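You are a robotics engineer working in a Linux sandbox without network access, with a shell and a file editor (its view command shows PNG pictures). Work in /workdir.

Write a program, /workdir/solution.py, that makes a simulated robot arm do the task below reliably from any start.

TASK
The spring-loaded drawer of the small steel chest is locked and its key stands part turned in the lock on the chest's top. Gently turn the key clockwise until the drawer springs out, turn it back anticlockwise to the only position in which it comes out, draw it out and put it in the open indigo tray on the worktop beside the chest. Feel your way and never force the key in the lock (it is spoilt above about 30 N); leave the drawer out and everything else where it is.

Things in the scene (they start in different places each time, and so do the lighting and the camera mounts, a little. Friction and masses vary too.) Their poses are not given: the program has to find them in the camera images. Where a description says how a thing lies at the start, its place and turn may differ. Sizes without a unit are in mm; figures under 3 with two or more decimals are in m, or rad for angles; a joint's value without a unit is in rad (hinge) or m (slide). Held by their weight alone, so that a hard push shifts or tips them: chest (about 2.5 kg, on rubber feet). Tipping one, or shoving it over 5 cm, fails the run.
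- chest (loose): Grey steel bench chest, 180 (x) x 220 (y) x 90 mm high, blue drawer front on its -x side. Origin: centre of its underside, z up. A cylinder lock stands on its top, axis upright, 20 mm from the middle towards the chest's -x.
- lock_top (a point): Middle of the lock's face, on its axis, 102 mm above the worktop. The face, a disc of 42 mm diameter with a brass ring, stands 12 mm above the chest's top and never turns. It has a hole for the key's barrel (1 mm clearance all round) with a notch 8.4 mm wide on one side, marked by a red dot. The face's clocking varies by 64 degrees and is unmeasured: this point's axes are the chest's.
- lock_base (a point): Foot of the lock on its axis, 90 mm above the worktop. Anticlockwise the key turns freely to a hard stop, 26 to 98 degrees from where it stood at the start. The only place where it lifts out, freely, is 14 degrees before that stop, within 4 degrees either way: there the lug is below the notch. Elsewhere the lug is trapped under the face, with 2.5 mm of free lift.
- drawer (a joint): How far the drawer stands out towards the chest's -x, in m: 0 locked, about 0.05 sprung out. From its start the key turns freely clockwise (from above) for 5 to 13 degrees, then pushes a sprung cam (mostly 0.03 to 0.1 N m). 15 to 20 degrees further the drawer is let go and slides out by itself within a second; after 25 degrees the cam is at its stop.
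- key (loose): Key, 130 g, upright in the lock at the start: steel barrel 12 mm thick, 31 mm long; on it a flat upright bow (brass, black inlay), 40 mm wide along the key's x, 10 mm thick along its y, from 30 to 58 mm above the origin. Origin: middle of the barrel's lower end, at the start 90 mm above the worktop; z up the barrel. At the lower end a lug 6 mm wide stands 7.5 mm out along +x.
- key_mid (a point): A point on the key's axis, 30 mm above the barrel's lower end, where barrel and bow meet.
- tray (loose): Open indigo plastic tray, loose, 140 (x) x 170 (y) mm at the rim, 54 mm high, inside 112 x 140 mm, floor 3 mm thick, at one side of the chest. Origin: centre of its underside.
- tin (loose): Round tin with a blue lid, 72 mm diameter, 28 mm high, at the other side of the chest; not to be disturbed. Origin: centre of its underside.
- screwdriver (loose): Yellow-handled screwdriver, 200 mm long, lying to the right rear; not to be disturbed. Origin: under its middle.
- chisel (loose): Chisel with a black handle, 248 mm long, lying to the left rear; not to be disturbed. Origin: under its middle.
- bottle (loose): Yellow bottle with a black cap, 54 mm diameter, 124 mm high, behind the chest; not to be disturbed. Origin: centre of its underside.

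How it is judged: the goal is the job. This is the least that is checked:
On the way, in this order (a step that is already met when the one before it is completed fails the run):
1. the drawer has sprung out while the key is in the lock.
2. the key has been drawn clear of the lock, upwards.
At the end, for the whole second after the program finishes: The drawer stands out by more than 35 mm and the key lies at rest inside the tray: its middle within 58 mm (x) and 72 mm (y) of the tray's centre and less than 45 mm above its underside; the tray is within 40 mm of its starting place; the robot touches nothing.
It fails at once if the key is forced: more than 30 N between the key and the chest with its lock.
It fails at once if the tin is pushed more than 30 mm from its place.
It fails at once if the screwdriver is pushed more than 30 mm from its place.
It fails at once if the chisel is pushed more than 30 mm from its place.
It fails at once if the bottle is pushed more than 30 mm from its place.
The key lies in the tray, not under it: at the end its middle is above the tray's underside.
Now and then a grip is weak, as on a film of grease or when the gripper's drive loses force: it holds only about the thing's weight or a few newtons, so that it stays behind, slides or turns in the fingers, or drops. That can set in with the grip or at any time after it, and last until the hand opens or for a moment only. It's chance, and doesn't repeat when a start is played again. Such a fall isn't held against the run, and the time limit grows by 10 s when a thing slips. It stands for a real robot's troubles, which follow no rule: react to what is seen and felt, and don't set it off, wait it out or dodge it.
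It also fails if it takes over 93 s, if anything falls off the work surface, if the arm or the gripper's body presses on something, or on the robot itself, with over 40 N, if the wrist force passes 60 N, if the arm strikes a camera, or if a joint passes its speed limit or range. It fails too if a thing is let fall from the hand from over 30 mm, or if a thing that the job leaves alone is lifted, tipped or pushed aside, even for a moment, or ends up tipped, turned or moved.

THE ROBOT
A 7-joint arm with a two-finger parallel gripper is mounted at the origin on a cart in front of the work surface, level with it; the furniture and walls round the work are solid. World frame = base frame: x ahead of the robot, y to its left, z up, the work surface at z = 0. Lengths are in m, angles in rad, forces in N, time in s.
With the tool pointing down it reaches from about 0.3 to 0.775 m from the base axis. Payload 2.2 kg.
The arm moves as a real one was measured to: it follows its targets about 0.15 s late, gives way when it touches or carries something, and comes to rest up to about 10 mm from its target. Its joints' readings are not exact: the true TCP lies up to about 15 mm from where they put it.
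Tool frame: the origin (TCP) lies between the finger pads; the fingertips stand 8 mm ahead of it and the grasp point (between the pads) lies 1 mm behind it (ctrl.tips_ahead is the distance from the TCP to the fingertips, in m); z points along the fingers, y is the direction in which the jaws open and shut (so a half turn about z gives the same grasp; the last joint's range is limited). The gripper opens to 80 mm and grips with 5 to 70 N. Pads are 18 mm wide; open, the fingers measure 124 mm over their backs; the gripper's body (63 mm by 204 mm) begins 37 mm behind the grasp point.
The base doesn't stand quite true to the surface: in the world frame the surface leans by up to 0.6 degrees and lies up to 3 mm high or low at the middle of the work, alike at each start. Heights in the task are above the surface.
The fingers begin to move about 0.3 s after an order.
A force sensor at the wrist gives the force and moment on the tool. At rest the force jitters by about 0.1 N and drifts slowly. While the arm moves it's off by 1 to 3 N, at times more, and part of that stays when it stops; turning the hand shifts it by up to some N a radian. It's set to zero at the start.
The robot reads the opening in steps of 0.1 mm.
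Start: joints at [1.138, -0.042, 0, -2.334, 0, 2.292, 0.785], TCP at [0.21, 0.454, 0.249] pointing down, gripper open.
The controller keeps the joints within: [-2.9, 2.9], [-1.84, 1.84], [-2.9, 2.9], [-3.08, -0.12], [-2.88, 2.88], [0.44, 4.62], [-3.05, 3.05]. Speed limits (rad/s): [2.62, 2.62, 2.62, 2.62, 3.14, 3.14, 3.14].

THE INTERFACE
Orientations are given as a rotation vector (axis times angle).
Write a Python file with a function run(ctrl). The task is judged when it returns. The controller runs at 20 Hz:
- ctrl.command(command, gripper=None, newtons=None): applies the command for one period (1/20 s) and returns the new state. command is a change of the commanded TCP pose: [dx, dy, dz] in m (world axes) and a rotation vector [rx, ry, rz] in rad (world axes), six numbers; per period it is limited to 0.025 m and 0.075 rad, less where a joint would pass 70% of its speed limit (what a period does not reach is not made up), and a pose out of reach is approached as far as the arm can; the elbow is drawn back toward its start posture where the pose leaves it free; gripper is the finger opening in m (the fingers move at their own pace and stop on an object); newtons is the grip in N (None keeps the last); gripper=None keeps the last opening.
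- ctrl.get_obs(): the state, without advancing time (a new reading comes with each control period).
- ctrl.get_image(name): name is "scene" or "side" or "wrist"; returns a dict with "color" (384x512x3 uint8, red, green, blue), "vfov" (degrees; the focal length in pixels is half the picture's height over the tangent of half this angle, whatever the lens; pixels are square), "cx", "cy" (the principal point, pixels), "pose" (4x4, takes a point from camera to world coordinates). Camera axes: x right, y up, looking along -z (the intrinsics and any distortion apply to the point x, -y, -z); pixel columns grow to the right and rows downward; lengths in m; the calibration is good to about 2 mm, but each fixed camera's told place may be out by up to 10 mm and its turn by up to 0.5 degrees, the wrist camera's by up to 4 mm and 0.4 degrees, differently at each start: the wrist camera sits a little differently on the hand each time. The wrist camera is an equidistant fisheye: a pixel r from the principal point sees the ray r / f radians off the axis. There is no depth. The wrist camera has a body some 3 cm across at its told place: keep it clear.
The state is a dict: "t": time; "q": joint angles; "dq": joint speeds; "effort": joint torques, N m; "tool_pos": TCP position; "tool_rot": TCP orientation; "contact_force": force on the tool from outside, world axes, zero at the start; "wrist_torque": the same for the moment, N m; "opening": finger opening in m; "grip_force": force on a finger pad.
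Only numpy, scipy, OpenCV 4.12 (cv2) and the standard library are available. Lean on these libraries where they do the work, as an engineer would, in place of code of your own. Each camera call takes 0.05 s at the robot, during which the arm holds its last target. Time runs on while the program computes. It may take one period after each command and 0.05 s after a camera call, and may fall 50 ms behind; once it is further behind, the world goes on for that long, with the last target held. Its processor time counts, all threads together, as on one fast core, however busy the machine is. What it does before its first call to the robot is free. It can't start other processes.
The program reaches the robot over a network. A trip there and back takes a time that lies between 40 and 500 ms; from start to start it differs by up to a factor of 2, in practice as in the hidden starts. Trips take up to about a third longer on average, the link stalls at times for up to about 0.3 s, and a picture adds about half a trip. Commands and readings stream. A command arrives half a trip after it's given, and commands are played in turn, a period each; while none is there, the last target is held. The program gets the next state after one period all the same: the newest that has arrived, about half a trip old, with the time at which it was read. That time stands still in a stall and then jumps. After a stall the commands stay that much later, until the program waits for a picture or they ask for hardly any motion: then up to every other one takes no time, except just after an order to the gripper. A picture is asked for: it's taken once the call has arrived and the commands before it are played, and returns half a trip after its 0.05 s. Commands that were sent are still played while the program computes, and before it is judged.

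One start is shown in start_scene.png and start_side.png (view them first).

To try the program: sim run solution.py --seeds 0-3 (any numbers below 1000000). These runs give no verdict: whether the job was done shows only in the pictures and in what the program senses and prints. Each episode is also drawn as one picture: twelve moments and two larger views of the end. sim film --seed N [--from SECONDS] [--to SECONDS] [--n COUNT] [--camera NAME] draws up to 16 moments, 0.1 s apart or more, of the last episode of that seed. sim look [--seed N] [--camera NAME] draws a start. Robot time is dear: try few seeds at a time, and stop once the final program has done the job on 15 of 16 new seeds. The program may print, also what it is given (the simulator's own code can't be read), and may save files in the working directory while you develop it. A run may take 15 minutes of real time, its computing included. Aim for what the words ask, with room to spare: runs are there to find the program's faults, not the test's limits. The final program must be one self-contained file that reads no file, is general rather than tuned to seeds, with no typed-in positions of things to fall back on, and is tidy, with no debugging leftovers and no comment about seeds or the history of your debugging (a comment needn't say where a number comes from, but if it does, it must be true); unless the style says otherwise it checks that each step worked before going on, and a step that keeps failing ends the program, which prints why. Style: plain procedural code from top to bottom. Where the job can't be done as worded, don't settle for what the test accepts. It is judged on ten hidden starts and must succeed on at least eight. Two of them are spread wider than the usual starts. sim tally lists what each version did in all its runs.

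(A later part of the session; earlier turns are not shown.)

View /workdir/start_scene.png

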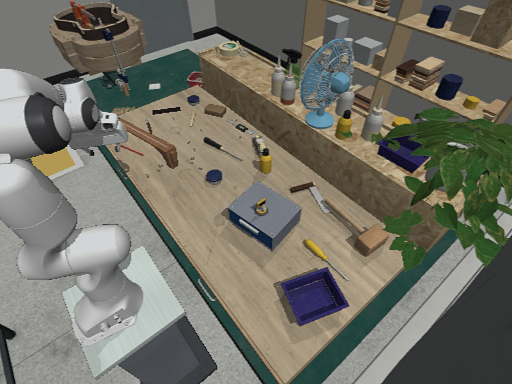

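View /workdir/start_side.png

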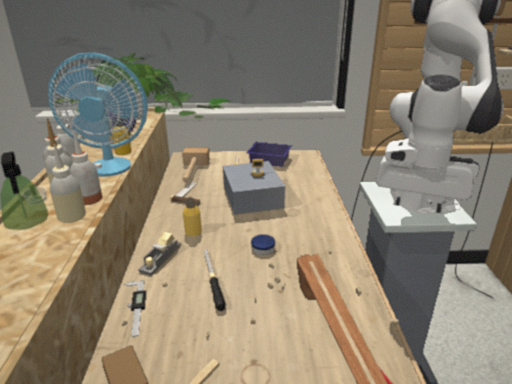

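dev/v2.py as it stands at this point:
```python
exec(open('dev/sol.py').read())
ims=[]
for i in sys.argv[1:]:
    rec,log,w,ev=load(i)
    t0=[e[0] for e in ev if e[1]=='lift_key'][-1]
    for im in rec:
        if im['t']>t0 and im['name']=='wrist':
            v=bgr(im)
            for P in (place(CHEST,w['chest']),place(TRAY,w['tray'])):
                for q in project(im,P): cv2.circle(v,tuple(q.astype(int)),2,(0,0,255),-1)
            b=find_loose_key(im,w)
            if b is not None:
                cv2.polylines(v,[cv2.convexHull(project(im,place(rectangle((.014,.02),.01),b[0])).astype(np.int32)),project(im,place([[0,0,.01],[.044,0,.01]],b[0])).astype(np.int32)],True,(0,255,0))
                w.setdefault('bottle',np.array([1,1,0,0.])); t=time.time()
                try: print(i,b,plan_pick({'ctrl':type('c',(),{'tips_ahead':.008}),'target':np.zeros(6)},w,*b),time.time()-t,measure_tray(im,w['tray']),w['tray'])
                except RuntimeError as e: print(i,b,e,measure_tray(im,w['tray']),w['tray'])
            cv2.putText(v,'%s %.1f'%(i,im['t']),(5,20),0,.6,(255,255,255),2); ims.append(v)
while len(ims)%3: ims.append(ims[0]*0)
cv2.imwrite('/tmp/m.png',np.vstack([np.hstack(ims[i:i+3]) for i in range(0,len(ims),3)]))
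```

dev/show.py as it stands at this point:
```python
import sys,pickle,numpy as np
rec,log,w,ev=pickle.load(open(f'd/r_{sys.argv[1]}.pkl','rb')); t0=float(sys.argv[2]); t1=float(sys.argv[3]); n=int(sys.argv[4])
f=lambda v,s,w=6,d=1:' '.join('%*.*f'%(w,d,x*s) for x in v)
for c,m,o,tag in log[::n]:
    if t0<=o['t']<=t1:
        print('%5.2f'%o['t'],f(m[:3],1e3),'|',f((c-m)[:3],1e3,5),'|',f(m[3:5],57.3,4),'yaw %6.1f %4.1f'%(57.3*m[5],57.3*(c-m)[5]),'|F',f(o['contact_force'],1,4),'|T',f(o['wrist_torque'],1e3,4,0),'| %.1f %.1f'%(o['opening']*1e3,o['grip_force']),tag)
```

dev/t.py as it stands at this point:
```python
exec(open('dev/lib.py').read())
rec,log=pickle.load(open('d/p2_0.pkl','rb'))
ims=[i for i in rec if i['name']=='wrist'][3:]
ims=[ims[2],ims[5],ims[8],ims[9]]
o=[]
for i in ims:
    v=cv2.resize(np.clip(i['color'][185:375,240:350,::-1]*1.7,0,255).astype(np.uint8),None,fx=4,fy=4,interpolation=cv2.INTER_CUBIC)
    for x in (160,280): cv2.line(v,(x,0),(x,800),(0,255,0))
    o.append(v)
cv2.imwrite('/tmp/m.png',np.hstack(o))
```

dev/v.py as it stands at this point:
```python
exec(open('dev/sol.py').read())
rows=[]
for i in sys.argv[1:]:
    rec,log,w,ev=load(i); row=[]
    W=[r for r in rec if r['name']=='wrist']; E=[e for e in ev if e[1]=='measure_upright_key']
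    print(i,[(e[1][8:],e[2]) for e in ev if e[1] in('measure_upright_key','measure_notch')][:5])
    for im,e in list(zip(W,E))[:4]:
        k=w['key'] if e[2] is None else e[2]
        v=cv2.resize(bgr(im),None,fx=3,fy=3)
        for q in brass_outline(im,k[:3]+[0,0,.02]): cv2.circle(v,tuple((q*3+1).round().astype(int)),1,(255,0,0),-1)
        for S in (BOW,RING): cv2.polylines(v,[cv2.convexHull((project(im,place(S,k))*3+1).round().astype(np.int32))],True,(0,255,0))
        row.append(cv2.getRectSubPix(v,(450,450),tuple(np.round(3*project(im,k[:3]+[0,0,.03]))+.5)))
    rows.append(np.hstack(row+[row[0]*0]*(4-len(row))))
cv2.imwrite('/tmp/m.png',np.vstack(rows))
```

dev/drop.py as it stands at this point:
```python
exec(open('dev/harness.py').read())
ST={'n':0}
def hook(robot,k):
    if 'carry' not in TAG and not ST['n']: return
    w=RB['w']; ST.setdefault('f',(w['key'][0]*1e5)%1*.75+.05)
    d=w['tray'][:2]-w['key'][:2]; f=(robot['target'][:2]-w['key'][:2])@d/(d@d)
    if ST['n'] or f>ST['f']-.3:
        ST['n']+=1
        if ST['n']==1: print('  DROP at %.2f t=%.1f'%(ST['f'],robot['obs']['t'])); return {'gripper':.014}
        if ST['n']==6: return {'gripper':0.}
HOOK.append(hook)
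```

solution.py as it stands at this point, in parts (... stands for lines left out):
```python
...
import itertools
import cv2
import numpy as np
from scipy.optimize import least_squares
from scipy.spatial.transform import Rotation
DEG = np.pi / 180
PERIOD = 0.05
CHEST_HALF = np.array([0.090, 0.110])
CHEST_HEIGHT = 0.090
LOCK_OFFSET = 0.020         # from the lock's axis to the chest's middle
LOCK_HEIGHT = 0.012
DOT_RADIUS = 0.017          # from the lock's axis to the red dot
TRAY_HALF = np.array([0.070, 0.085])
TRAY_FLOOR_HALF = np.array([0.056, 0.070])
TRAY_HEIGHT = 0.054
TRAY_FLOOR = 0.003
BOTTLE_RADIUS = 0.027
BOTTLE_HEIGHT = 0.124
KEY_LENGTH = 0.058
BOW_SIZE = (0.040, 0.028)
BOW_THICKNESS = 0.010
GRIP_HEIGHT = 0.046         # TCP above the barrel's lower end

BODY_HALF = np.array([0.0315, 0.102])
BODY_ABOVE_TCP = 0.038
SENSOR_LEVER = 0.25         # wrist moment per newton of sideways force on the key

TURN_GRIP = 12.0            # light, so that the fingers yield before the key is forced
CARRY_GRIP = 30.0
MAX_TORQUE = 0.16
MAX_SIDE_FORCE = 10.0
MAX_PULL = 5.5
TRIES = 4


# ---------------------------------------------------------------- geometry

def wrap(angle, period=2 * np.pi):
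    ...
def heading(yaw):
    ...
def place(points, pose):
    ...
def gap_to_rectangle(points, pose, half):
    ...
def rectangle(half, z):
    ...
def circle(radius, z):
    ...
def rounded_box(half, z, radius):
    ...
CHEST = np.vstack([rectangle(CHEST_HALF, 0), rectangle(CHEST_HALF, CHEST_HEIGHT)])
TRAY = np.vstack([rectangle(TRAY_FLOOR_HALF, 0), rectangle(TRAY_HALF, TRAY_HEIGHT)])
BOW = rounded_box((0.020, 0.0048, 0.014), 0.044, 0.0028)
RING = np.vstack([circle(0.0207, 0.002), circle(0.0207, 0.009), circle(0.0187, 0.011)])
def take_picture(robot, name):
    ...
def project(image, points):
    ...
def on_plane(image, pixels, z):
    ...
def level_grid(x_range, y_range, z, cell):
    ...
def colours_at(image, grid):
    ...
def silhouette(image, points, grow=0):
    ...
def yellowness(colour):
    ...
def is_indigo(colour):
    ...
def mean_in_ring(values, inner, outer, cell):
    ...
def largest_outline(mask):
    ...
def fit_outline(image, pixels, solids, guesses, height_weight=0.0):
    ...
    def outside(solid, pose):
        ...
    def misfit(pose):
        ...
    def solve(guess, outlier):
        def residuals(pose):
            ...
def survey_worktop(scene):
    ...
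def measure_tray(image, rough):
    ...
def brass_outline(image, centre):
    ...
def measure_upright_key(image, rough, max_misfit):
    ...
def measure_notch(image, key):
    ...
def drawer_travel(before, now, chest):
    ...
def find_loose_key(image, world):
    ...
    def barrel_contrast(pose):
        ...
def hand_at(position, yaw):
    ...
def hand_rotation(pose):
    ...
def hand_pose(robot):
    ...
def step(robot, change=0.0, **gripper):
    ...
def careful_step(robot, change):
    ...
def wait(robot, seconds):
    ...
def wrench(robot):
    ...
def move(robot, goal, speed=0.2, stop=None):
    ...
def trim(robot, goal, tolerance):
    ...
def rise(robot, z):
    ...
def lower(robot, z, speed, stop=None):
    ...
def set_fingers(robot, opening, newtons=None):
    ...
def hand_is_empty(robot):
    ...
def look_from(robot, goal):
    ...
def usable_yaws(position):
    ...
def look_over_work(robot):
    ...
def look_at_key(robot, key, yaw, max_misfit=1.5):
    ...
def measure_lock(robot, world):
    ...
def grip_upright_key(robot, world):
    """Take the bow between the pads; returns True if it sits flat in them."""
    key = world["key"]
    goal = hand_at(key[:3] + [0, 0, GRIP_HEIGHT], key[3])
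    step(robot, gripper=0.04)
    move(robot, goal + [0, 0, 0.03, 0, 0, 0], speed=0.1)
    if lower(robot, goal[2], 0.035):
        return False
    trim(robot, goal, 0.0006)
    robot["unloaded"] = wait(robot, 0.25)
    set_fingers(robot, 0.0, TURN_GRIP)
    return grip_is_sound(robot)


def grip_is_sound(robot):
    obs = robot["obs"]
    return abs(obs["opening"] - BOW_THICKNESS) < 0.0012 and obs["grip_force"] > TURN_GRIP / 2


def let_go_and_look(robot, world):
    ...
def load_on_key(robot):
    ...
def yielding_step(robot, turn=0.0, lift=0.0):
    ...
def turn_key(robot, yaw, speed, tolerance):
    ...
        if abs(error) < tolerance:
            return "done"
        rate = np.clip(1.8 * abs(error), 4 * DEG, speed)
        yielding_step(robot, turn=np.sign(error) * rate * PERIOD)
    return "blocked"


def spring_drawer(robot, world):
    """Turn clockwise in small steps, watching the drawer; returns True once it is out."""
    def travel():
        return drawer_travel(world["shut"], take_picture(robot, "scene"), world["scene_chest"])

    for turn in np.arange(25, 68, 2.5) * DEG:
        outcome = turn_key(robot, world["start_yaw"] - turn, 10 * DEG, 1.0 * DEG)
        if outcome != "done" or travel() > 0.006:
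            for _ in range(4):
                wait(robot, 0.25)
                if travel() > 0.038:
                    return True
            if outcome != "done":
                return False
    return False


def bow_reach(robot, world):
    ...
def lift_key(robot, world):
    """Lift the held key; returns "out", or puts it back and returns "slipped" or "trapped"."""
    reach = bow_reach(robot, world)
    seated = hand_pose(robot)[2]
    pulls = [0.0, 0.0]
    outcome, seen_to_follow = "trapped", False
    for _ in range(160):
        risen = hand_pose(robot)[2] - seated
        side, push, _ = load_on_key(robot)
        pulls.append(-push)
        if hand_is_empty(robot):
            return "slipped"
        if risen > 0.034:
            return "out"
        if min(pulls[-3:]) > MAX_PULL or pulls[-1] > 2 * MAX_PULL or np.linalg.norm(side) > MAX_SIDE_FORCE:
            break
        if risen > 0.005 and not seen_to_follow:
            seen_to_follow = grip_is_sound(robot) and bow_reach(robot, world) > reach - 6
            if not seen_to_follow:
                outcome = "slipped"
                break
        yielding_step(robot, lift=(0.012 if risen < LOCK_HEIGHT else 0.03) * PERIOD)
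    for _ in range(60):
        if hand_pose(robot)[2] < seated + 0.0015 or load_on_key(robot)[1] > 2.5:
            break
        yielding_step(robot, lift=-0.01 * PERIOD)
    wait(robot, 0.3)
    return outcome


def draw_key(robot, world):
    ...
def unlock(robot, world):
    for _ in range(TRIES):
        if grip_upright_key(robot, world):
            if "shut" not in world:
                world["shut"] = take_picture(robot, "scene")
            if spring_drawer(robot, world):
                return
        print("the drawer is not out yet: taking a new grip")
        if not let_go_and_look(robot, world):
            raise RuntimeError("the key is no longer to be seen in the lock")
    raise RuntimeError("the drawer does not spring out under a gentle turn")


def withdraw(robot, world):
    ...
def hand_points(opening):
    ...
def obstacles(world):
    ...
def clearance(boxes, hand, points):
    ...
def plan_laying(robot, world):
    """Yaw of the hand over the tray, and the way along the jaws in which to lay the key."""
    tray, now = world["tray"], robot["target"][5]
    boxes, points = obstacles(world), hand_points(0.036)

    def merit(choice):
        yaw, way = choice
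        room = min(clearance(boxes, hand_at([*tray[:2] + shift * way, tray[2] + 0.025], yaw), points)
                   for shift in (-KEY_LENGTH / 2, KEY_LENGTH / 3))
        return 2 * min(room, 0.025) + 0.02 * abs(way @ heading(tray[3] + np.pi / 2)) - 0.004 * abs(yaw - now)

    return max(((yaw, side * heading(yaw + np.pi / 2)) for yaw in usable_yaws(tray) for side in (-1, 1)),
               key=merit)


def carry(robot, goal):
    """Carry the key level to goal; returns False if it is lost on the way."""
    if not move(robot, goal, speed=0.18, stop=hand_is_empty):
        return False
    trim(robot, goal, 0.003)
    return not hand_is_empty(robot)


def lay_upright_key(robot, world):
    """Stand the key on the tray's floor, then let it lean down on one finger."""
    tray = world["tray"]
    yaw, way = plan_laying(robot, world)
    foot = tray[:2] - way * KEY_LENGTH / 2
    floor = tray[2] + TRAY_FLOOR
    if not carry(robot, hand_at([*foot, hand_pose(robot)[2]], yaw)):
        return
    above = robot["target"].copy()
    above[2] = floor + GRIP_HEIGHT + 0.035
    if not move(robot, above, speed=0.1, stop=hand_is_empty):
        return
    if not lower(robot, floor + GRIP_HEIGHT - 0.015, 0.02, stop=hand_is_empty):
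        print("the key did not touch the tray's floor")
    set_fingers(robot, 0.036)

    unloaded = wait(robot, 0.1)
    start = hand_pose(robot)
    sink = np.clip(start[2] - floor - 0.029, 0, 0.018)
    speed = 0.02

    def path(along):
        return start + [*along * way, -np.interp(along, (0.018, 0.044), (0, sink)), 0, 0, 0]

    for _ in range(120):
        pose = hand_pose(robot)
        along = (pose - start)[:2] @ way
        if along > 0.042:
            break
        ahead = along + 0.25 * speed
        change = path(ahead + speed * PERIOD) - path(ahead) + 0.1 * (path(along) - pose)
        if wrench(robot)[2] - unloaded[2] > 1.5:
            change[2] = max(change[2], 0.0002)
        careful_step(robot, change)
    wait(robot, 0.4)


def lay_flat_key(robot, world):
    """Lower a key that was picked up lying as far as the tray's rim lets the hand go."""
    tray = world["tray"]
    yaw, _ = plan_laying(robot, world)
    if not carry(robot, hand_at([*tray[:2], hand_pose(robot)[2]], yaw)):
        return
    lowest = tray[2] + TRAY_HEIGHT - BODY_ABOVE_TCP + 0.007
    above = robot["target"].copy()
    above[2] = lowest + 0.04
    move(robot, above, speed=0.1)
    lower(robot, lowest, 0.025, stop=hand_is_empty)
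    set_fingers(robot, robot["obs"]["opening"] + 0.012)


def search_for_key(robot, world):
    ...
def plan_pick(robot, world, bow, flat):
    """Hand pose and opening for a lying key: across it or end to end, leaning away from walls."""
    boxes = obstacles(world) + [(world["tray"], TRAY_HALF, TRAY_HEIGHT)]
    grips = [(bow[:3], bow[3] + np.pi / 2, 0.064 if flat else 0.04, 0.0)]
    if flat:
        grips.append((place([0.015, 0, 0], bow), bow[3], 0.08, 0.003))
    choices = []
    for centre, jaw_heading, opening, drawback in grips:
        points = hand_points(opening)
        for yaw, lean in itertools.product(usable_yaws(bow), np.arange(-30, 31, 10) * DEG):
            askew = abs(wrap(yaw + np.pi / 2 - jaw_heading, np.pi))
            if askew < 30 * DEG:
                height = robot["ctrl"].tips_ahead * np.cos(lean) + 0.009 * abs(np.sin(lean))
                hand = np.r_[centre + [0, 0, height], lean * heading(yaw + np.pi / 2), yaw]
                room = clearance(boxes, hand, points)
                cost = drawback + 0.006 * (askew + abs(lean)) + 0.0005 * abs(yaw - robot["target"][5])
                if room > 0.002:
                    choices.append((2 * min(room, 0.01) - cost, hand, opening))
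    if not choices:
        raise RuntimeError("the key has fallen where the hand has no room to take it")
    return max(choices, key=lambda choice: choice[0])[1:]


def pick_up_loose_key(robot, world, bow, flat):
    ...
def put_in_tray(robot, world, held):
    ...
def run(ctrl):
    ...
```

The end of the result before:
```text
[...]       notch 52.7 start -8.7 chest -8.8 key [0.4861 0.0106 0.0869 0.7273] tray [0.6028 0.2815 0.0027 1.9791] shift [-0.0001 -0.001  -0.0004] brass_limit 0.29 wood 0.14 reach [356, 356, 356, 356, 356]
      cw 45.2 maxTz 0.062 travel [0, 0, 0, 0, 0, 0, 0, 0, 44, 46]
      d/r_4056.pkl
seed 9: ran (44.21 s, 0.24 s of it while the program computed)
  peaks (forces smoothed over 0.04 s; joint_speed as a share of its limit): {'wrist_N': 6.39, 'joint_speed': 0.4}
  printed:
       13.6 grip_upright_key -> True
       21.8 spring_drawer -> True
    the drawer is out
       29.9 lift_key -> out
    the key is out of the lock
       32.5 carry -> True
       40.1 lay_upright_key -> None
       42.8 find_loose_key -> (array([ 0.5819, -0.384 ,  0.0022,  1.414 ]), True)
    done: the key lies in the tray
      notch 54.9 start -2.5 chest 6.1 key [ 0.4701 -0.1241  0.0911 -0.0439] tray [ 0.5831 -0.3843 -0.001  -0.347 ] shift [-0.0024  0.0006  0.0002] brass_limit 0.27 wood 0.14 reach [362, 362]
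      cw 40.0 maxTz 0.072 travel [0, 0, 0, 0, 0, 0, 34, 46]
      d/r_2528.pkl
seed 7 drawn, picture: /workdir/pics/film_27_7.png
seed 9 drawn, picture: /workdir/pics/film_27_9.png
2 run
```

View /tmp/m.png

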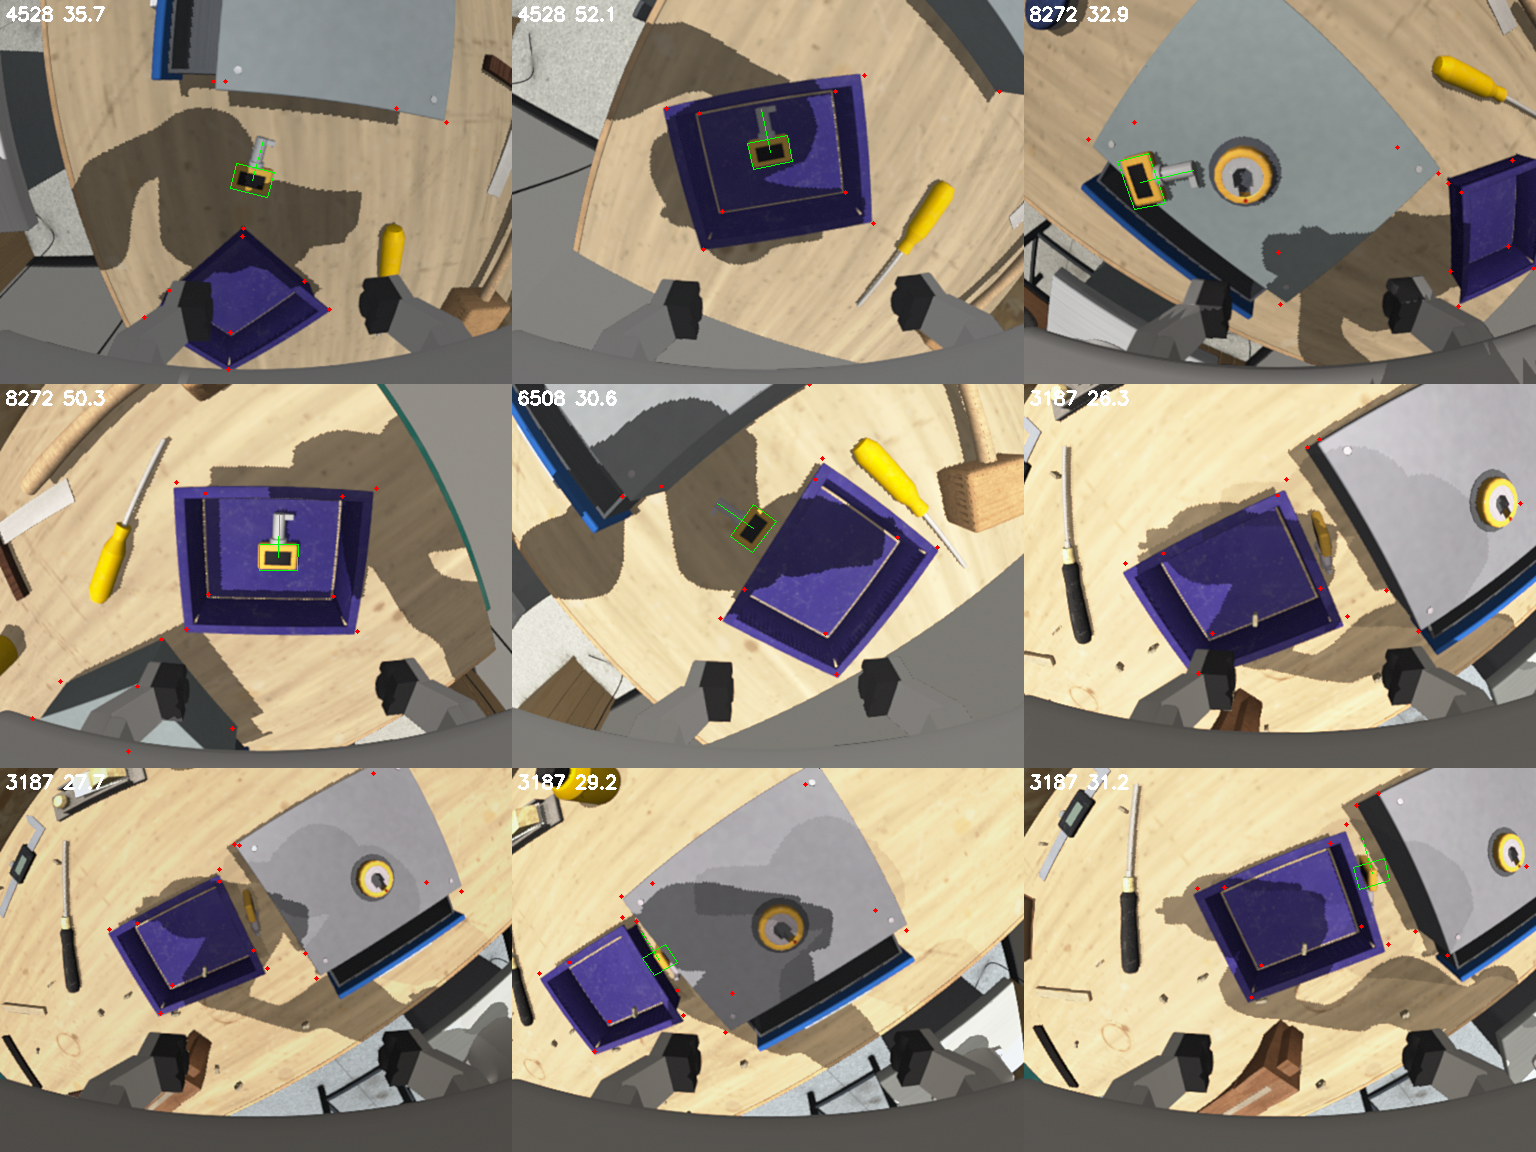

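```bash
cd /workdir; python3 - <<'E'
s=open('solution.py').read()
i=s.index('    grips = [(bow[:3]'); j=s.index('        for yaw, lean in')
s=s[:i]+'''    # Each grip: distance towards the barrel, turn of the jaws from it, opening, drawback.
    grips = [(0.002, np.pi / 2, 0.064, 0.0), (0.015, 0, 0.08, 0.004), (0.028, np.pi / 2, 0.04, 0.005)]
    choices = []
    for along, turn, opening, drawback in grips if flat else [(0, np.pi / 2, 0.04, 0)]:
        centre, points = place([along, 0, 0], bow), hand_points(opening)
'''+s[j:]
s=s.replace("yaw + np.pi / 2 - jaw_heading","yaw + np.pi / 2 - bow[3] - turn")
open('solution.py','w').write(s)
E
python3 dev/v2.py 6508; python3 dev/show.py 4056 27.5 33 4;  python3 dev/show.py 4056 47 50.5 3; python3 dev/show.py 2528 36.5 41 4; sim film --seed 9 --from 37 --to 40.8 --n 12 --camera wrist
```

View /workdir/pics/part_0_9.png

```text
6508 (array([ 0.5305, -0.288 ,  0.0014,  1.8799]), True) the key has fallen where the hand has no room to take it [ 0.567  -0.3657  0.0019  1.9837] [ 0.568  -0.3629  0.0014  1.9799]
27.67  485.4   14.2  140.9 |  -1.9  -3.6   7.5 |  0.1 -0.1 yaw   45.1  1.3 |F -0.8  1.5 -0.8 |T  388  230  -40 | 10.0 12.0 lift_key
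27.87  485.4   14.2  141.2 |  -2.1  -3.3   9.6 |  0.1 -0.1 yaw   45.1  1.2 |F -0.9  1.5 -1.9 |T  405  244  -30 | 10.0 12.0 lift_key
28.06  485.5   14.2  142.7 |  -2.3  -2.9  10.5 |  0.1 -0.3 yaw   45.1  1.2 |F -1.5  1.8 -1.8 |T  449  358  -33 | 10.0 12.0 lift_key
28.27  485.1   14.3  143.9 |  -2.2  -2.6  11.8 |  0.1 -0.4 yaw   45.1  1.2 |F  0.3  1.5 -4.8 |T  446 -119  -23 | 9.9 12.0 lift_key
28.46  485.2   14.3  144.0 |  -2.2  -2.3  12.9 |  0.1 -0.4 yaw   45.2  1.2 |F -0.3  1.3 -6.9 |T  372  -56  -27 | 9.9 12.0 lift_key
28.67  485.2   14.3  144.1 |  -2.2  -2.1  10.8 |  0.1 -0.4 yaw   45.2  1.2 |F -0.2  0.8 -7.6 |T  266  -37  -15 | 9.9 12.0 lift_key
28.87  485.1   14.4  144.0 |  -2.2  -2.0   8.9 |  0.1 -0.4 yaw   45.2  1.2 |F  0.4  0.6 -7.3 |T  185 -182  -14 | 9.9 12.0 lift_key
29.07  485.1   14.5  144.0 |  -2.0  -2.0   6.9 |  0.1 -0.4 yaw   45.2  1.2 |F  0.9  0.2 -6.4 |T  102 -309   -4 | 9.9 12.0 lift_key
29.26  485.0   14.5  143.9 |  -1.7  -2.1   5.0 |  0.1 -0.4 yaw   45.2  1.2 |F  1.3  0.2 -5.8 |T   59 -399  -11 | 9.9 12.0 lift_key
29.47  484.9   14.5  143.9 |  -1.2  -2.1   3.0 |  0.1 -0.4 yaw   45.2  1.2 |F  1.8 -0.1 -5.2 |T   13 -451   -2 | 9.9 12.0 lift_key
29.67  484.8   14.6  143.8 |  -0.8  -2.1   1.1 |  0.1 -0.3 yaw   45.2  1.2 |F  1.9 -0.4 -4.7 |T  -34 -540    1 | 9.9 12.0 lift_key
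29.87  484.8   14.6  143.7 |  -0.3  -2.1  -0.8 |  0.1 -0.3 yaw   45.2  1.1 |F  2.2 -0.2 -3.9 |T  -20 -596   -5 | 9.9 12.0 lift_key
30.06  484.7   14.6  143.6 |   0.3  -2.1  -2.6 |  0.1 -0.3 yaw   45.2  1.1 |F  2.3 -0.1 -1.9 |T  -17 -618    2 | 9.9 12.0 lift_key
30.27  484.6   14.6  143.4 |   0.8  -2.1  -4.5 |  0.0 -0.3 yaw   45.2  1.1 |F  2.5 -0.3 -0.4 |T  -24 -659   -9 | 9.9 12.0 lift_key
30.47  484.6   14.6  142.5 |   1.5  -2.1  -5.6 |  0.0 -0.3 yaw   45.2  1.1 |F  3.0 -0.0 -0.1 |T  -28 -753    6 | 9.9 12.0 lift_key
30.67  484.8   14.6  140.7 |   1.4  -2.2  -4.3 |  0.0 -0.3 yaw   45.2  1.1 |F  1.0 -0.1  2.3 |T  -46 -200    0 | 9.9 12.0 lift_key
30.87  484.8   14.6  140.7 |   1.5  -2.2  -4.3 |  0.0 -0.3 yaw   45.2  0.7 |F  0.9 -0.1  2.3 |T  -22 -258   -5 | 9.9 12.0 turn_key/turn_key
31.07  484.8   14.6  140.7 |   1.6  -2.1  -4.2 |  0.0 -0.3 yaw   45.2 -1.0 |F  1.0  0.6  2.6 |T  105 -255  -15 | 9.9 12.0 turn_key/turn_key
31.27  484.8   14.5  140.7 |   1.8  -2.0  -4.1 | -0.0 -0.3 yaw   44.9 -2.4 |F  1.2  0.8  2.4 |T  184 -317   -3 | 9.9 12.0 turn_key/turn_key
31.47  484.9   14.4  140.7 |   2.0  -1.7  -4.1 | -0.0 -0.3 yaw   43.6 -2.5 |F  2.2  0.6  1.1 |T  134 -474   -2 | 9.9 12.0 turn_key/turn_key
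31.66  485.0   14.2  140.7 |   2.2  -1.5  -4.1 | -0.1 -0.3 yaw   42.2 -2.0 |F  1.5  0.3  1.4 |T   95 -427   -1 | 9.9 12.0 turn_key/turn_key
31.87  485.1   14.1  140.7 |   2.3  -1.4  -4.1 | -0.1 -0.3 yaw   41.1 -1.7 |F  1.2  0.4  1.2 |T   77 -334    5 | 9.9 12.0 turn_key/turn_key
32.24  485.3   14.1  140.8 |   2.4  -1.4  -1.8 | -0.1 -0.3 yaw   40.0 -0.6 |F  1.0  0.2  1.3 |T   84 -249    4 | 9.9 12.0 lift_key
32.44  485.4   14.1  140.8 |   2.4  -1.4   0.6 | -0.1 -0.3 yaw   40.0 -0.6 |F  0.6  0.3 -0.1 |T   90 -176    7 | 9.9 12.0 lift_key
32.63  485.5   14.1  140.9 |   2.3  -1.3   2.9 | -0.1 -0.3 yaw   40.0 -0.6 |F  0.3  0.2 -1.1 |T   76 -110   -9 | 9.9 12.0 lift_key
32.84  485.9   14.0  141.2 |   1.9  -1.3   5.0 | -0.1 -0.4 yaw   40.0 -0.6 |F -0.5  0.2 -1.3 |T  117  128  -10 | 9.9 12.0 lift_key
47.13  485.4   14.4  140.8 |   1.7   0.6  -3.0 | -0.0  0.0 yaw   37.1  6.0 |F  0.8  0.4  0.3 |T   71 -305  -14 | 9.9 12.0 turn_key/turn_key
47.29  485.4   14.4  140.8 |   1.9   0.6  -3.0 | -0.0  0.1 yaw   39.7  6.3 |F  1.3  0.0  1.9 |T   30 -239  -12 | 9.9 12.0 turn_key/turn_key
47.44  485.4   14.5  140.8 |   2.0   0.5  -3.0 | -0.0  0.1 yaw   42.6  6.3 |F  0.4 -0.1  0.6 |T  -68 -150  -13 | 9.9 12.0 turn_key/turn_key
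47.59  485.4   14.8  140.8 |   2.0   0.2  -3.0 | -0.0  0.0 yaw   45.5  5.4 |F -0.0 -0.4  1.4 |T  -38  114  -23 | 9.9 12.0 turn_key/turn_key
47.74  485.4   15.3  140.8 |   1.9  -0.3  -3.0 |  0.0  0.1 yaw   48.1  4.0 |F -0.4 -0.1  2.3 |T  -65  297  -47 | 9.9 12.0 turn_key/turn_key
47.89  485.4   15.5  140.8 |   1.7  -0.4  -3.0 |  0.0  0.1 yaw   49.9  2.8 |F -1.7 -0.2  2.7 |T  -28  494  -89 | 10.0 12.0 turn_key/turn_key
48.24  485.4   15.5  140.8 |   1.3  -0.5  -2.2 |  0.0  0.0 yaw   51.9  1.3 |F -2.8  0.0  3.4 |T   -7  712 -153 | 10.0 12.1 lift_key
48.39  485.4   15.6  140.8 |   0.8  -0.5  -0.2 |  0.0  0.1 yaw   52.1  1.1 |F -2.8 -0.2  3.5 |T   -6  738 -150 | 10.0 12.1 lift_key
48.54  485.4   15.6  140.8 |   0.3  -0.5   1.7 |  0.0  0.1 yaw   52.1  1.0 |F -2.6 -0.2  3.3 |T    7  738 -157 | 10.0 12.1 lift_key
48.69  485.4   15.6  140.8 |  -0.2  -0.5   3.7 |  0.0  0.1 yaw   52.1  1.0 |F -2.7 -0.0  3.5 |T   -4  732 -158 | 10.0 12.1 lift_key
48.84  485.4   15.6  140.8 |  -0.7  -0.5   5.7 |  0.0  0.0 yaw   52.2  1.0 |F -2.8 -0.0  2.4 |T  -11  744 -150 | 10.0 12.1 lift_key
48.99  485.4   15.6  140.9 |  -1.2  -0.5   7.4 |  0.0  0.0 yaw   52.2  1.0 |F -2.6 -0.3  0.7 |T  -24  709 -165 | 10.0 12.1 lift_key
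49.13  485.4   15.6  140.9 |  -1.7  -0.5   9.2 |  0.0  0.0 yaw   52.2  1.0 |F -2.6 -0.5 -0.6 |T  -38  718 -153 | 10.0 12.1 lift_key
49.28  485.4   15.6  141.0 |  -2.0  -0.5  10.9 |  0.0  0.1 yaw   52.2  1.0 |F -2.0 -0.5 -2.6 |T  -87  548 -145 | 10.0 12.1 lift_key
49.43  485.3   15.6  141.1 |  -2.3  -0.5  12.6 |  0.0  0.1 yaw   52.2  1.0 |F -1.3 -0.6 -4.4 |T -122  382 -145 | 10.0 12.0 lift_key
49.59  485.2   15.6  141.2 |  -2.4  -0.6  14.3 |  0.0  0.1 yaw   52.2  1.0 |F -1.1 -0.8 -6.1 |T -158  244 -137 | 10.0 12.0 lift_key
49.74  485.2   15.6  141.9 |  -2.4  -0.6  14.2 |  0.0  0.1 yaw   52.2  0.9 |F -0.7 -1.0 -6.1 |T -249  254 -135 | 10.0 12.0 lift_key
49.88  485.1   15.5  143.5 |  -2.3  -0.6  12.6 |  0.0  0.1 yaw   52.2  0.9 |F -0.8 -1.5 -6.2 |T -318  254 -135 | 10.0 12.0 lift_key
50.03  485.0   15.5  143.8 |  -2.3  -0.5  12.3 |  0.0  0.1 yaw   52.2  0.9 |F -0.4 -1.5 -7.1 |T -270   79 -134 | 10.0 12.0 let_go_an/set_finge
50.19  485.0   15.5  143.8 |  -2.3  -0.5  12.3 |  0.0  0.1 yaw   52.2  0.9 |F -0.3 -1.6 -7.2 |T -276   73 -133 | 10.0 12.0 let_go_an/set_finge
50.34  485.1   15.5  143.9 |  -2.3  -0.5  12.2 |  0.0  0.1 yaw   52.3  0.9 |F  0.4 -0.6 -3.1 |T -154  -14  -27 | 10.7 1.1 let_go_an/set_finge
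50.49  487.2   15.5  149.1 |  -4.4  -0.6   7.0 |  0.0 -0.5 yaw   52.5  0.7 |F -0.6 -0.4  0.7 |T  -62    7   -7 | 23.2 0.0 let_go_an/set_finge
36.55  588.6 -353.9   49.6 |   5.3  -5.6  -4.3 |  1.8  1.2 yaw   -8.8 -0.5 |F -1.3  0.1  1.8 |T   48  134   19 | 9.8 30.0 lay_uprig/set_finge
36.75  588.6 -353.9   49.6 |   5.2  -5.6  -4.3 |  1.7  1.2 yaw   -8.8 -0.5 |F -0.8 -0.1  1.3 |T    3   56   16 | 9.8 30.0 lay_uprig/set_finge
36.95  588.5 -353.8   48.4 |   5.4  -5.7  -3.2 |  1.8  1.2 yaw   -8.8 -0.5 |F -0.4 -0.4 -0.3 |T  -64  -40    7 | 23.1 0.0 lay_uprig/set_finge
37.15  588.6 -353.9   48.0 |   5.2  -5.6  -2.7 |  1.7  1.2 yaw   -8.8 -0.5 |F -0.6 -0.3  0.1 |T  -53  -41   17 | 35.6 0.0 lay_uprig/set_finge
37.35  588.7 -354.0   48.1 |   5.1  -5.5  -2.9 |  1.7  1.2 yaw   -8.8 -0.5 |F -0.5 -0.4 -0.0 |T  -57  -39   11 | 35.9 0.0 lay_uprig/set_finge
37.55  588.7 -354.0   48.1 |   4.8  -7.5  -2.9 |  1.7  1.2 yaw   -8.8 -0.5 |F -0.5 -0.4 -0.1 |T  -73  -43   16 | 36.0 0.0 lay_uprig
37.75  588.5 -355.2   48.3 |   4.5 -10.2  -3.1 |  1.7  1.1 yaw   -8.8 -0.4 |F -0.4  0.3 -0.3 |T  -55  -33    7 | 36.0 0.0 lay_uprig
37.95  587.7 -359.7   48.5 |   4.7  -9.6  -3.4 |  1.6  1.0 yaw   -9.1 -0.1 |F -0.4 -0.4  0.3 |T  -60  -21   25 | 36.0 0.0 lay_uprig
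38.15  587.5 -363.8   48.1 |   4.4  -9.5  -3.1 |  1.4  0.9 yaw   -9.4  0.3 |F -1.0  0.1 -0.4 |T  -51  -32   13 | 36.0 0.0 lay_uprig
38.35  587.7 -367.7   47.9 |   3.4  -9.5  -3.3 |  1.3  0.8 yaw   -9.5  0.8 |F  0.1 -0.0  0.5 |T  -14  -13   23 | 36.0 0.1 lay_uprig
38.55  587.6 -372.1   47.5 |   2.5  -9.0  -4.9 |  1.2  0.6 yaw   -9.7  1.3 |F -0.3 -0.7 -0.2 |T  -47  -23   11 | 36.0 0.0 lay_uprig
38.75  586.7 -376.5   45.1 |   2.3  -8.5  -4.5 |  1.1  0.6 yaw   -9.6  1.6 |F -0.4 -0.8 -0.6 |T  -79   -7    9 | 36.0 0.1 lay_uprig
38.95  586.5 -380.6   42.8 |   1.3  -8.3  -4.0 |  1.2  0.5 yaw   -9.3  1.5 |F -0.9 -0.6  0.4 |T  -43  -20    9 | 36.0 0.0 lay_uprig
39.15  585.9 -384.6   40.9 |   0.7  -8.2  -4.0 |  1.3  0.5 yaw   -9.0  1.4 |F  0.2 -0.5 -0.3 |T  -63  -23   12 | 36.0 0.0 lay_uprig
39.35  584.7 -388.6   39.1 |   0.8  -8.1  -4.2 |  1.5  0.8 yaw   -8.8  1.2 |F -0.2 -0.3 -0.0 |T  -50  -36   13 | 36.0 0.0 lay_uprig
39.55  583.6 -392.4   37.1 |   1.0  -8.2  -4.4 |  1.6  1.0 yaw   -8.7  1.1 |F -1.0  0.1 -0.8 |T  -55  -36    8 | 36.0 0.0 lay_uprig
39.75  582.8 -396.2   35.0 |   1.1  -8.3  -2.4 |  1.7  1.1 yaw   -8.7  1.1 |F -0.6  0.1 -0.6 |T  -65  -33   10 | 36.0 0.0 lay_uprig
39.95  582.3 -400.1   34.3 |   1.5  -4.4  -1.7 |  1.8  1.2 yaw   -8.7  1.1 |F -0.7 -0.4 -0.2 |T  -85  -42   19 | 36.0 0.0 lay_uprig
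40.14  582.6 -401.0   34.4 |   1.3  -3.5  -1.8 |  1.8  1.2 yaw   -8.7  1.1 |F -0.7 -0.5 -0.1 |T  -67  -36   22 | 36.0 0.0 lay_uprig
40.35  582.9 -400.6   34.3 |   1.0  -3.9   4.6 |  1.8  1.2 yaw   -8.7  1.1 |F -0.6 -0.6 -0.1 |T  -78  -36   10 | 36.0 0.0 move
40.55  584.5 -401.7   36.8 |  -0.6  -2.8  19.1 |  1.8  1.1 yaw   -8.7  1.0 |F -0.2  0.2 -1.1 |T  -62  -15   14 | 36.0 0.0 move
40.75  588.4 -404.4   47.6 |  -4.6  -0.1  32.2 |  1.7  0.9 yaw   -8.6  1.0 |F -0.4 -0.9 -0.9 |T  -62  -47   16 | 36.0 0.0 move
40.95  590.7 -406.0   72.8 |  -6.8   1.5  34.9 |  1.7  0.8 yaw   -8.6  1.0 |F -0.2 -0.2 -0.7 |T  -64  -35   19 | 36.0 0.0 move
picture: /workdir/pics/part_1_9.png
```

```text
The path /workdir/pics/part_0_9.png does not exist. Please provide a valid path.
```

View /workdir/pics/part_1_9.png

```bash
cd /workdir; cat > dev/t.py <<'E'
exec(open('dev/sol.py').read())
rec,log,w,ev=load(6508); w['bottle']=np.array([1,1,0,0.]); bow=np.array([ 0.5305, -0.288 ,  0.0014,  1.8799])
boxes = obstacles(w) + [(w["tray"], TRAY_HALF, TRAY_HEIGHT)]
print(w['chest'],w['tray'],gap_to_rectangle(bow,w['tray'],TRAY_HALF),gap_to_rectangle(bow,w['chest'],CHEST_HALF))
for along,op in ((.002,.064),(.012,.064),(.028,.04)):
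  for lean in np.arange(-30,41,10)*DEG:
    yaw=bow[3]; h=np.r_[place([along,0,0],bow)+[0,0,.008*np.cos(lean)+.009*abs(np.sin(lean))],lean*heading(yaw+np.pi/2),yaw]
    print(along,round(lean/DEG),[round(clearance([b],h,hand_points(op))*1e3) for b in boxes])
E
python3 dev/t.py
```

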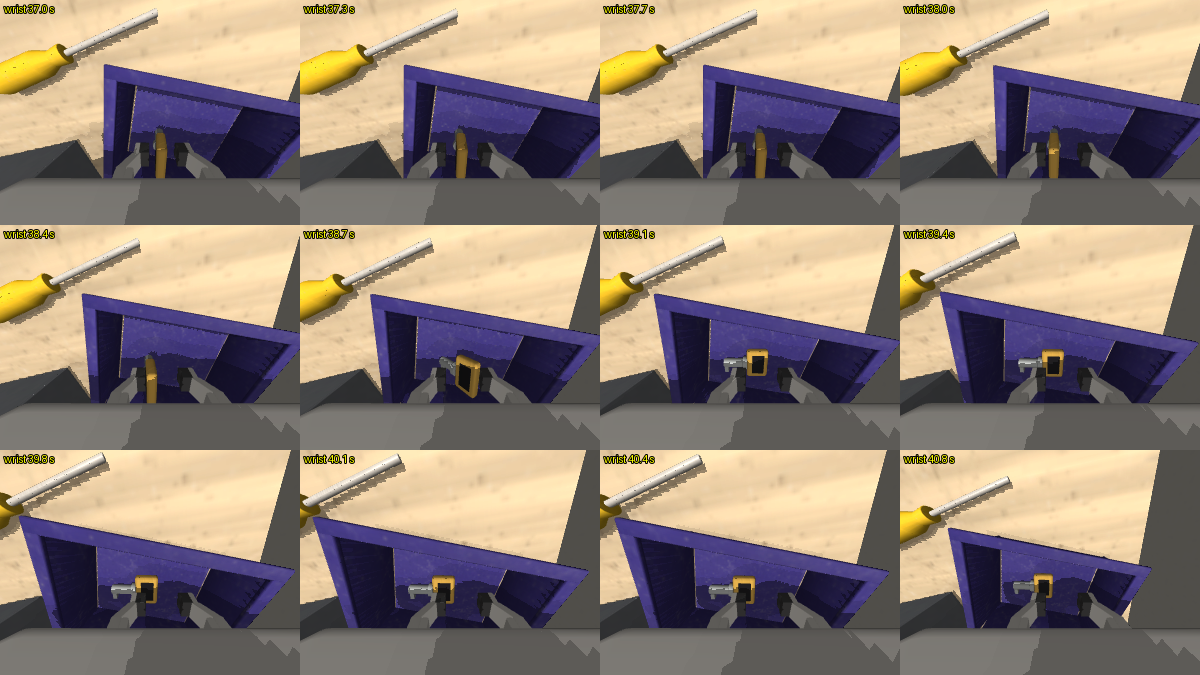

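```text
[ 0.5718 -0.0879  0.0062 -0.0133] [ 0.568  -0.3629  0.0014  1.9799] 0.013647316814955637 0.09063316185557387
0.002 -30 [36, 36, 127, 1250, -25]
0.002 -20 [20, 20, 111, 1244, -18]
0.002 -10 [6, 6, 98, 1237, -13]
0.002 0 [-6, -6, 87, 1231, -8]
0.002 10 [-15, -15, 79, 1219, -3]
0.002 20 [-21, -21, 74, 1208, 0]
0.002 30 [-23, -24, 72, 1198, 2]
0.002 40 [-23, -23, 73, 1191, 3]
0.012 -30 [27, 27, 117, 1242, -25]
0.012 -20 [10, 13, 102, 1235, -18]
0.012 -10 [-4, -1, 89, 1229, -13]
0.012 0 [-16, -16, 79, 1223, -8]
0.012 10 [-22, -25, 71, 1211, -2]
0.012 20 [-20, -30, 67, 1200, 3]
0.012 30 [-21, -33, 65, 1190, 10]
0.012 40 [-30, -32, 65, 1182, 13]
0.028 -30 [20, 25, 103, 1229, -12]
0.028 -20 [8, 13, 88, 1222, -9]
0.028 -10 [-6, -1, 76, 1215, -4]
0.028 0 [-20, -19, 66, 1210, 3]
0.028 10 [-17, -35, 60, 1197, 10]
0.028 20 [-15, -46, 56, 1186, 17]
0.028 30 [-23, -48, 55, 1177, 26]
0.028 40 [-36, -48, 51, 1169, 30]
```

```bash
cd /workdir; python3 - <<'E'
s=open('solution.py').read()
def rep(a,b):
    global s
    assert s.count(a)==1,(a,s.count(a)); s=s.replace(a,b)
def sect(a,b,new):
    global s
    i=s.index(a); j=s.index(b,i); s=s[:i]+new+s[j:]
sect('def lay_upright_key','def lay_flat_key','''def lay_upright_key(robot, world):
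    """Stand the key on the tray's floor, then let it lean down on one finger as the hand draws aside."""
    tray = world["tray"]
    yaw, way = plan_laying(robot, world)
    floor = tray[2] + TRAY_FLOOR
    if not carry(robot, hand_at([*tray[:2] - LAY_SWEEP / 2 * way, hand_pose(robot)[2]], yaw)):
        return
    above = robot["target"].copy()
    above[2] = floor + GRIP_HEIGHT + 0.035
    if move(robot, above, speed=0.1, stop=hand_is_empty):
        lower(robot, floor + GRIP_HEIGHT - 0.015, 0.02, stop=hand_is_empty)
    if hand_is_empty(robot):
        return
    set_fingers(robot, LAY_OPENING)
    lower(robot, max(hand_pose(robot)[2] - 0.019, floor + 0.027), 0.025)
    wait(robot, 0.2)
    start = hand_pose(robot)
    sideways = np.r_[way, 0, 0, 0, 0]
    for _ in range(120):
        gone = hand_pose(robot) - start
        if gone @ sideways > LAY_SWEEP - 0.005:
            break
        off_line = gone - (gone @ sideways) * sideways
        careful_step(robot, 0.02 * PERIOD * sideways - 0.1 * off_line)
    wait(robot, 0.4)


''')
rep('hand_points(0.036)','hand_points(LAY_OPENING)')
rep('for shift in (-KEY_LENGTH / 2, KEY_LENGTH / 3))','for shift in (-LAY_SWEEP / 2, LAY_SWEEP / 2))')
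rep('TRIES = 4\n','LAY_OPENING = 0.038\nLAY_SWEEP = 0.046\nTRIES = 4\n')
rep('BODY_ABOVE_TCP + 0.007','BODY_ABOVE_TCP + 0.011')
rep('TURN_GRIP = 12.0 ','TURN_GRIP = 15.0 ')
rep('MAX_TORQUE = 0.16','MAX_TORQUE = 0.2')
rep('MAX_SIDE_FORCE = 10.0','MAX_SIDE_FORCE = 13.0')
rep('travel() > 0.038','travel() > 0.035')
rep('''    seated = hand_pose(robot)[2]
''','''    seated, seated_target = hand_pose(robot)[2], robot["target"][2]
''')
rep('''    for _ in range(60):
        if hand_pose(robot)[2] < seated''','''    while robot["target"][2] > seated_target:
        careful_step(robot, np.array([0, 0, -0.03 * PERIOD, 0, 0, 0]))
    for _ in range(40):
        if hand_pose(robot)[2] < seated''')
open('solution.py','w').write(s)
E
cat > dev/slip.py <<'E'
exec(open('dev/harness.py').read())
ST={'a':0,'b':0}
_g=G['grip_is_sound']
G['grip_is_sound']=lambda r: True if 'lift_key' in TAG else _g(r)
def hook(robot,k):
    if 'spring_drawer' in TAG:
        ST['a']+=1
        if ST['a']==70: print('  WEAK in turn'); return {'gripper':.013}
    if 'lift_key' in TAG:
        ST['b']+=1
        if ST['b']==1: print('  WEAK in lift'); return {'gripper':.0106}
HOOK.append(hook)
E
sim run dev/slip.py --seeds 12,13 | cut -c1-250; sim run dev/drop.py --seeds 15,16,18,20 | cut -c1-250
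```

```text
seed 12: ran (67.59 s, 0.52 s of it while the program computed)
  peaks (forces smoothed over 0.04 s; joint_speed as a share of its limit): {'wrist_N': 7.46, 'joint_speed': 0.33}
  printed:
       12.5 grip_upright_key -> True
      WEAK in turn
       18.2 spring_drawer -> False
    the drawer is not out yet: taking a new grip
       21.3 let_go_and_look -> True
       25.7 grip_upright_key -> True
       33.9 spring_drawer -> True
    the drawer is out
      WEAK in lift
       40.7 lift_key -> slipped
    the key has not come with the hand: looking for it
       43.9 let_go_and_look -> True
       48.4 grip_upright_key -> True
       51.8 lift_key -> out
    the key is out of the lock
       54.7 carry -> True
       63.6 lay_upright_key -> None
       66.2 find_loose_key -> (array([ 0.3737, -0.3011, -0.0013,  0.6889]), True)
    done: the key lies in the tray
      notch 34.7 start -9.4 chest -10.6 key [ 0.5951 -0.0664  0.0945  0.4651] tray [ 0.4024 -0.2832 -0.0008 -0.7923] shift [-0.0006 -0.0016 -0.0006] brass_limit 0.29 wood 0.13 reach [352, 343, 362, 362]
      cw 48.1 maxTz 0.082 travel [0, 0, 0, 0, 0, 0, 0, 0, 0, 0, 0, 0, 0, 0, 0, 46, 46]
      d/r_2133.pkl
seed 13: ran (71.38 s, 0.71 s of it while the program computed)
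  peaks (forces smoothed over 0.04 s; joint_speed as a share of its limit): {'wrist_N': 7.08, 'joint_speed': 0.38}
  printed:
       12.7 grip_upright_key -> True
       14.3 spring_drawer -> False
    the drawer is not out yet: taking a new grip
       17.4 let_go_and_look -> True
       21.9 grip_upright_key -> True
      WEAK in turn
       26.6 spring_drawer -> False
    the drawer is not out yet: taking a new grip
       29.7 let_go_and_look -> True
       34.0 grip_upright_key -> True
       39.0 spring_drawer -> True
    the drawer is out
      WEAK in lift
       44.4 lift_key -> slipped
    the key has not come with the hand: looking for it
       47.5 let_go_and_look -> True
       52.0 grip_upright_key -> True
       55.7 lift_key -> out
    the key is out of the lock
       58.5 carry -> True
       67.3 lay_upright_key -> None
       70.0 find_loose_key -> (array([ 0.5542, -0.2576,  0.0016,  2.7315]), True)
    done: the key lies in the tray
      notch 17.0 start -7.8 chest -6.6 key [0.6316 0.0319 0.0952 0.2199] tray [ 0.5285 -0.2301  0.0004  1.3993] shift [-0.0028 -0.0013 -0.0005] brass_limit 0.27 wood 0.13 reach [355, 347, 363, 363]
      cw 37.5 maxTz 0.043 travel [0, 0, 0, 0, 0, 0, 0, 0, 0, 0, 0, 0, 0, 20, 46]
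      d/r_5539.pkl
seed 12 drawn, picture: /workdir/pics/film_29_12.png
seed 13 drawn, picture: /workdir/pics/film_29_13.png
2 run
seed 15: ran (36.86 s, 0.48 s of it while the program computed)
  peaks (forces smoothed over 0.04 s; joint_speed as a share of its limit): {'wrist_N': 3.96, 'joint_speed': 0.43}
  printed:
       14.4 grip_upright_key -> True
       23.9 spring_drawer -> True
    the drawer is out
       32.1 lift_key -> out
    the key is out of the lock
      DROP at 0.65 t=33.1
       33.9 carry -> False
       33.9 lay_upright_key -> None
       35.4 find_loose_key -> (array([ 0.4596, -0.2702, -0.0007,  5.2065]), True)
    the key lies outside the tray
    stopped: the key has fallen where the hand has no room to take it
      notch 53.4 start -15.6 chest -12.8 key [ 0.4862 -0.0209  0.0944 -0.2716] tray [ 0.4282 -0.3646  0.0017  2.8183] shift [ 0.002 -0.    -0.   ] brass_limit 0.28 wood 0.14 reach [361, 361]
      cw 45.2 maxTz 0.045 travel [0, 0, 0, 0, 0, 0, 0, 0, 38, 48]
      d/r_3579.pkl
seed 16: ran (52.18 s, 0.46 s of it while the program computed)
  peaks (forces smoothed over 0.04 s; joint_speed as a share of its limit): {'wrist_N': 7.35, 'joint_speed': 0.44}
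  printed:
       13.2 grip_upright_key -> True
       21.5 spring_drawer -> True
    the drawer is out
       29.9 lift_key -> out
    the key is out of the lock
      DROP at 0.59 t=30.9
       31.7 carry -> False
       31.7 lay_upright_key -> None
       33.1 find_loose_key -> (array([ 0.5325, -0.2121,  0.0025,  2.1778]), True)
    the key lies outside the tray
       33.1 plan_pick -> (array([ 0.5314, -0.2105,  0.0105,  0.    ,  0.    , -0.99  ]), 0.064)
       42.3 pick_up_loose_key -> True
       44.4 carry -> True
       48.1 lay_flat_key -> None
       50.8 find_loose_key -> (array([ 0.5551, -0.3982,  0.0048,  2.3493]), True)
    done: the key lies in the tray
      notch 60.7 start -12.1 chest -5.4 key [ 0.4493  0.0359  0.0942 -0.2112] tray [ 0.5543 -0.4018  0.0001 -0.6792] shift [-0.0001  0.002   0.0007] brass_limit 0.28 wood 0.15 reach [363, 364]
      cw 42.4 maxTz 0.040 travel [0, 0, 0, 0, 0, 0, 0, 48, 48]
      d/r_9862.pkl
seed 18: ran (68.73 s, 0.67 s of it while the program computed)
  peaks (forces smoothed over 0.04 s; joint_speed as a share of its limit): {'wrist_N': 6.0, 'joint_speed': 0.43}
  printed:
       12.6 grip_upright_key -> True
       22.6 spring_drawer -> True
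    the drawer is out
       32.2 lift_key -> out
    the key is out of the lock
      DROP at 0.07 t=32.2
       33.0 carry -> False
       33.0 lay_upright_key -> None
       34.4 find_loose_key -> (array([0.5718, 0.0624, 0.0994, 1.1269]), False)
    the key lies outside the tray
       34.4 plan_pick -> (array([ 0.5718,  0.0624,  0.1074, -0.    ,  0.    ,  1.1559]), 0.04)
       41.3 pick_up_loose_key -> False
       42.9 find_loose_key -> None
       44.6 find_loose_key -> (array([0.5837, 0.0641, 0.0994, 5.8487]), True)
    the key lies outside the tray
       44.6 plan_pick -> (array([ 0.5855,  0.0632,  0.1074, -0.    , -0.    ,  2.4655]), 0.064)
       52.8 pick_up_loose_key -> False
       54.4 find_loose_key -> None
       56.1 find_loose_key -> (array([0.6055, 0.0745, 0.0994, 2.4546]), True)
    the key lies outside the tray
       56.1 plan_pick -> (array([ 0.6039,  0.0758,  0.1074, -0.    , -0.    ,  2.4786]), 0.064)
       64.0 pick_up_loose_key -> False
       65.6 find_loose_key -> None
       67.3 find_loose_key -> (array([0.6053, 0.0748, 0.0994, 2.4593]), True)
    the key lies outside the tray
    stopped: the key could not be brought into the tray
      notch 77.0 start -15.1 chest -12.4 key [ 0.5752  0.1081  0.0994 -0.2634] tray [0.4098 0.3344 0.0019 1.2015] shift [-0.0016  0.0007  0.0003] brass_limit 0.31 wood 0.16 reach [360, 359]
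      cw 47.6 maxTz 0.045 travel [0, 0, 0, 0, 0, 0, 0, 0, 0, 46, 46]
      d/r_9462.pkl
seed 20: ran (49.02 s, 0.47 s of it while the program computed)
  peaks (forces smoothed over 0.04 s; joint_speed as a share of its limit): {'wrist_N': 5.3, 'joint_speed': 0.42}
  printed:
       11.6 grip_upright_key -> True
       20.8 spring_drawer -> True
    the drawer is out
       28.3 lift_key -> out
    the key is out of the lock
      DROP at 0.52 t=29.0
       29.8 carry -> False
       29.8 lay_upright_key -> None
       31.2 find_loose_key -> (array([0.5974, 0.2845, 0.0036, 4.5744]), True)
    the key lies outside the tray
       31.2 plan_pick -> (array([0.5935, 0.2568, 0.013 , 0.1745, 0.0014, 1.579 ]), 0.04)
       39.5 pick_up_loose_key -> True
       41.6 carry -> True
       45.1 lay_flat_key -> None
       47.6 find_loose_key -> (array([0.6191, 0.4081, 0.0046, 4.0528]), True)
    done: the key lies in the tray
      notch 39.5 start -2.2 chest -0.0 key [ 0.5848  0.056   0.097  -0.0392] tray [0.6094 0.4153 0.0071 0.6445] shift [-0.0019 -0.0009 -0.0003] brass_limit 0.28 wood 0.14 reach [358, 358]
      cw 44.9 maxTz 0.077 travel [0, 0, 0, 0, 0, 0, 0, 0, 26, 46]
      d/r_6161.pkl
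seed 15 drawn, picture: /workdir/pics/film_33_15.png
seed 16 drawn, picture: /workdir/pics/film_33_16.png
seed 18 drawn, picture: /workdir/pics/film_33_18.png
seed 20 drawn, picture: /workdir/pics/film_33_20.png
4 run
```

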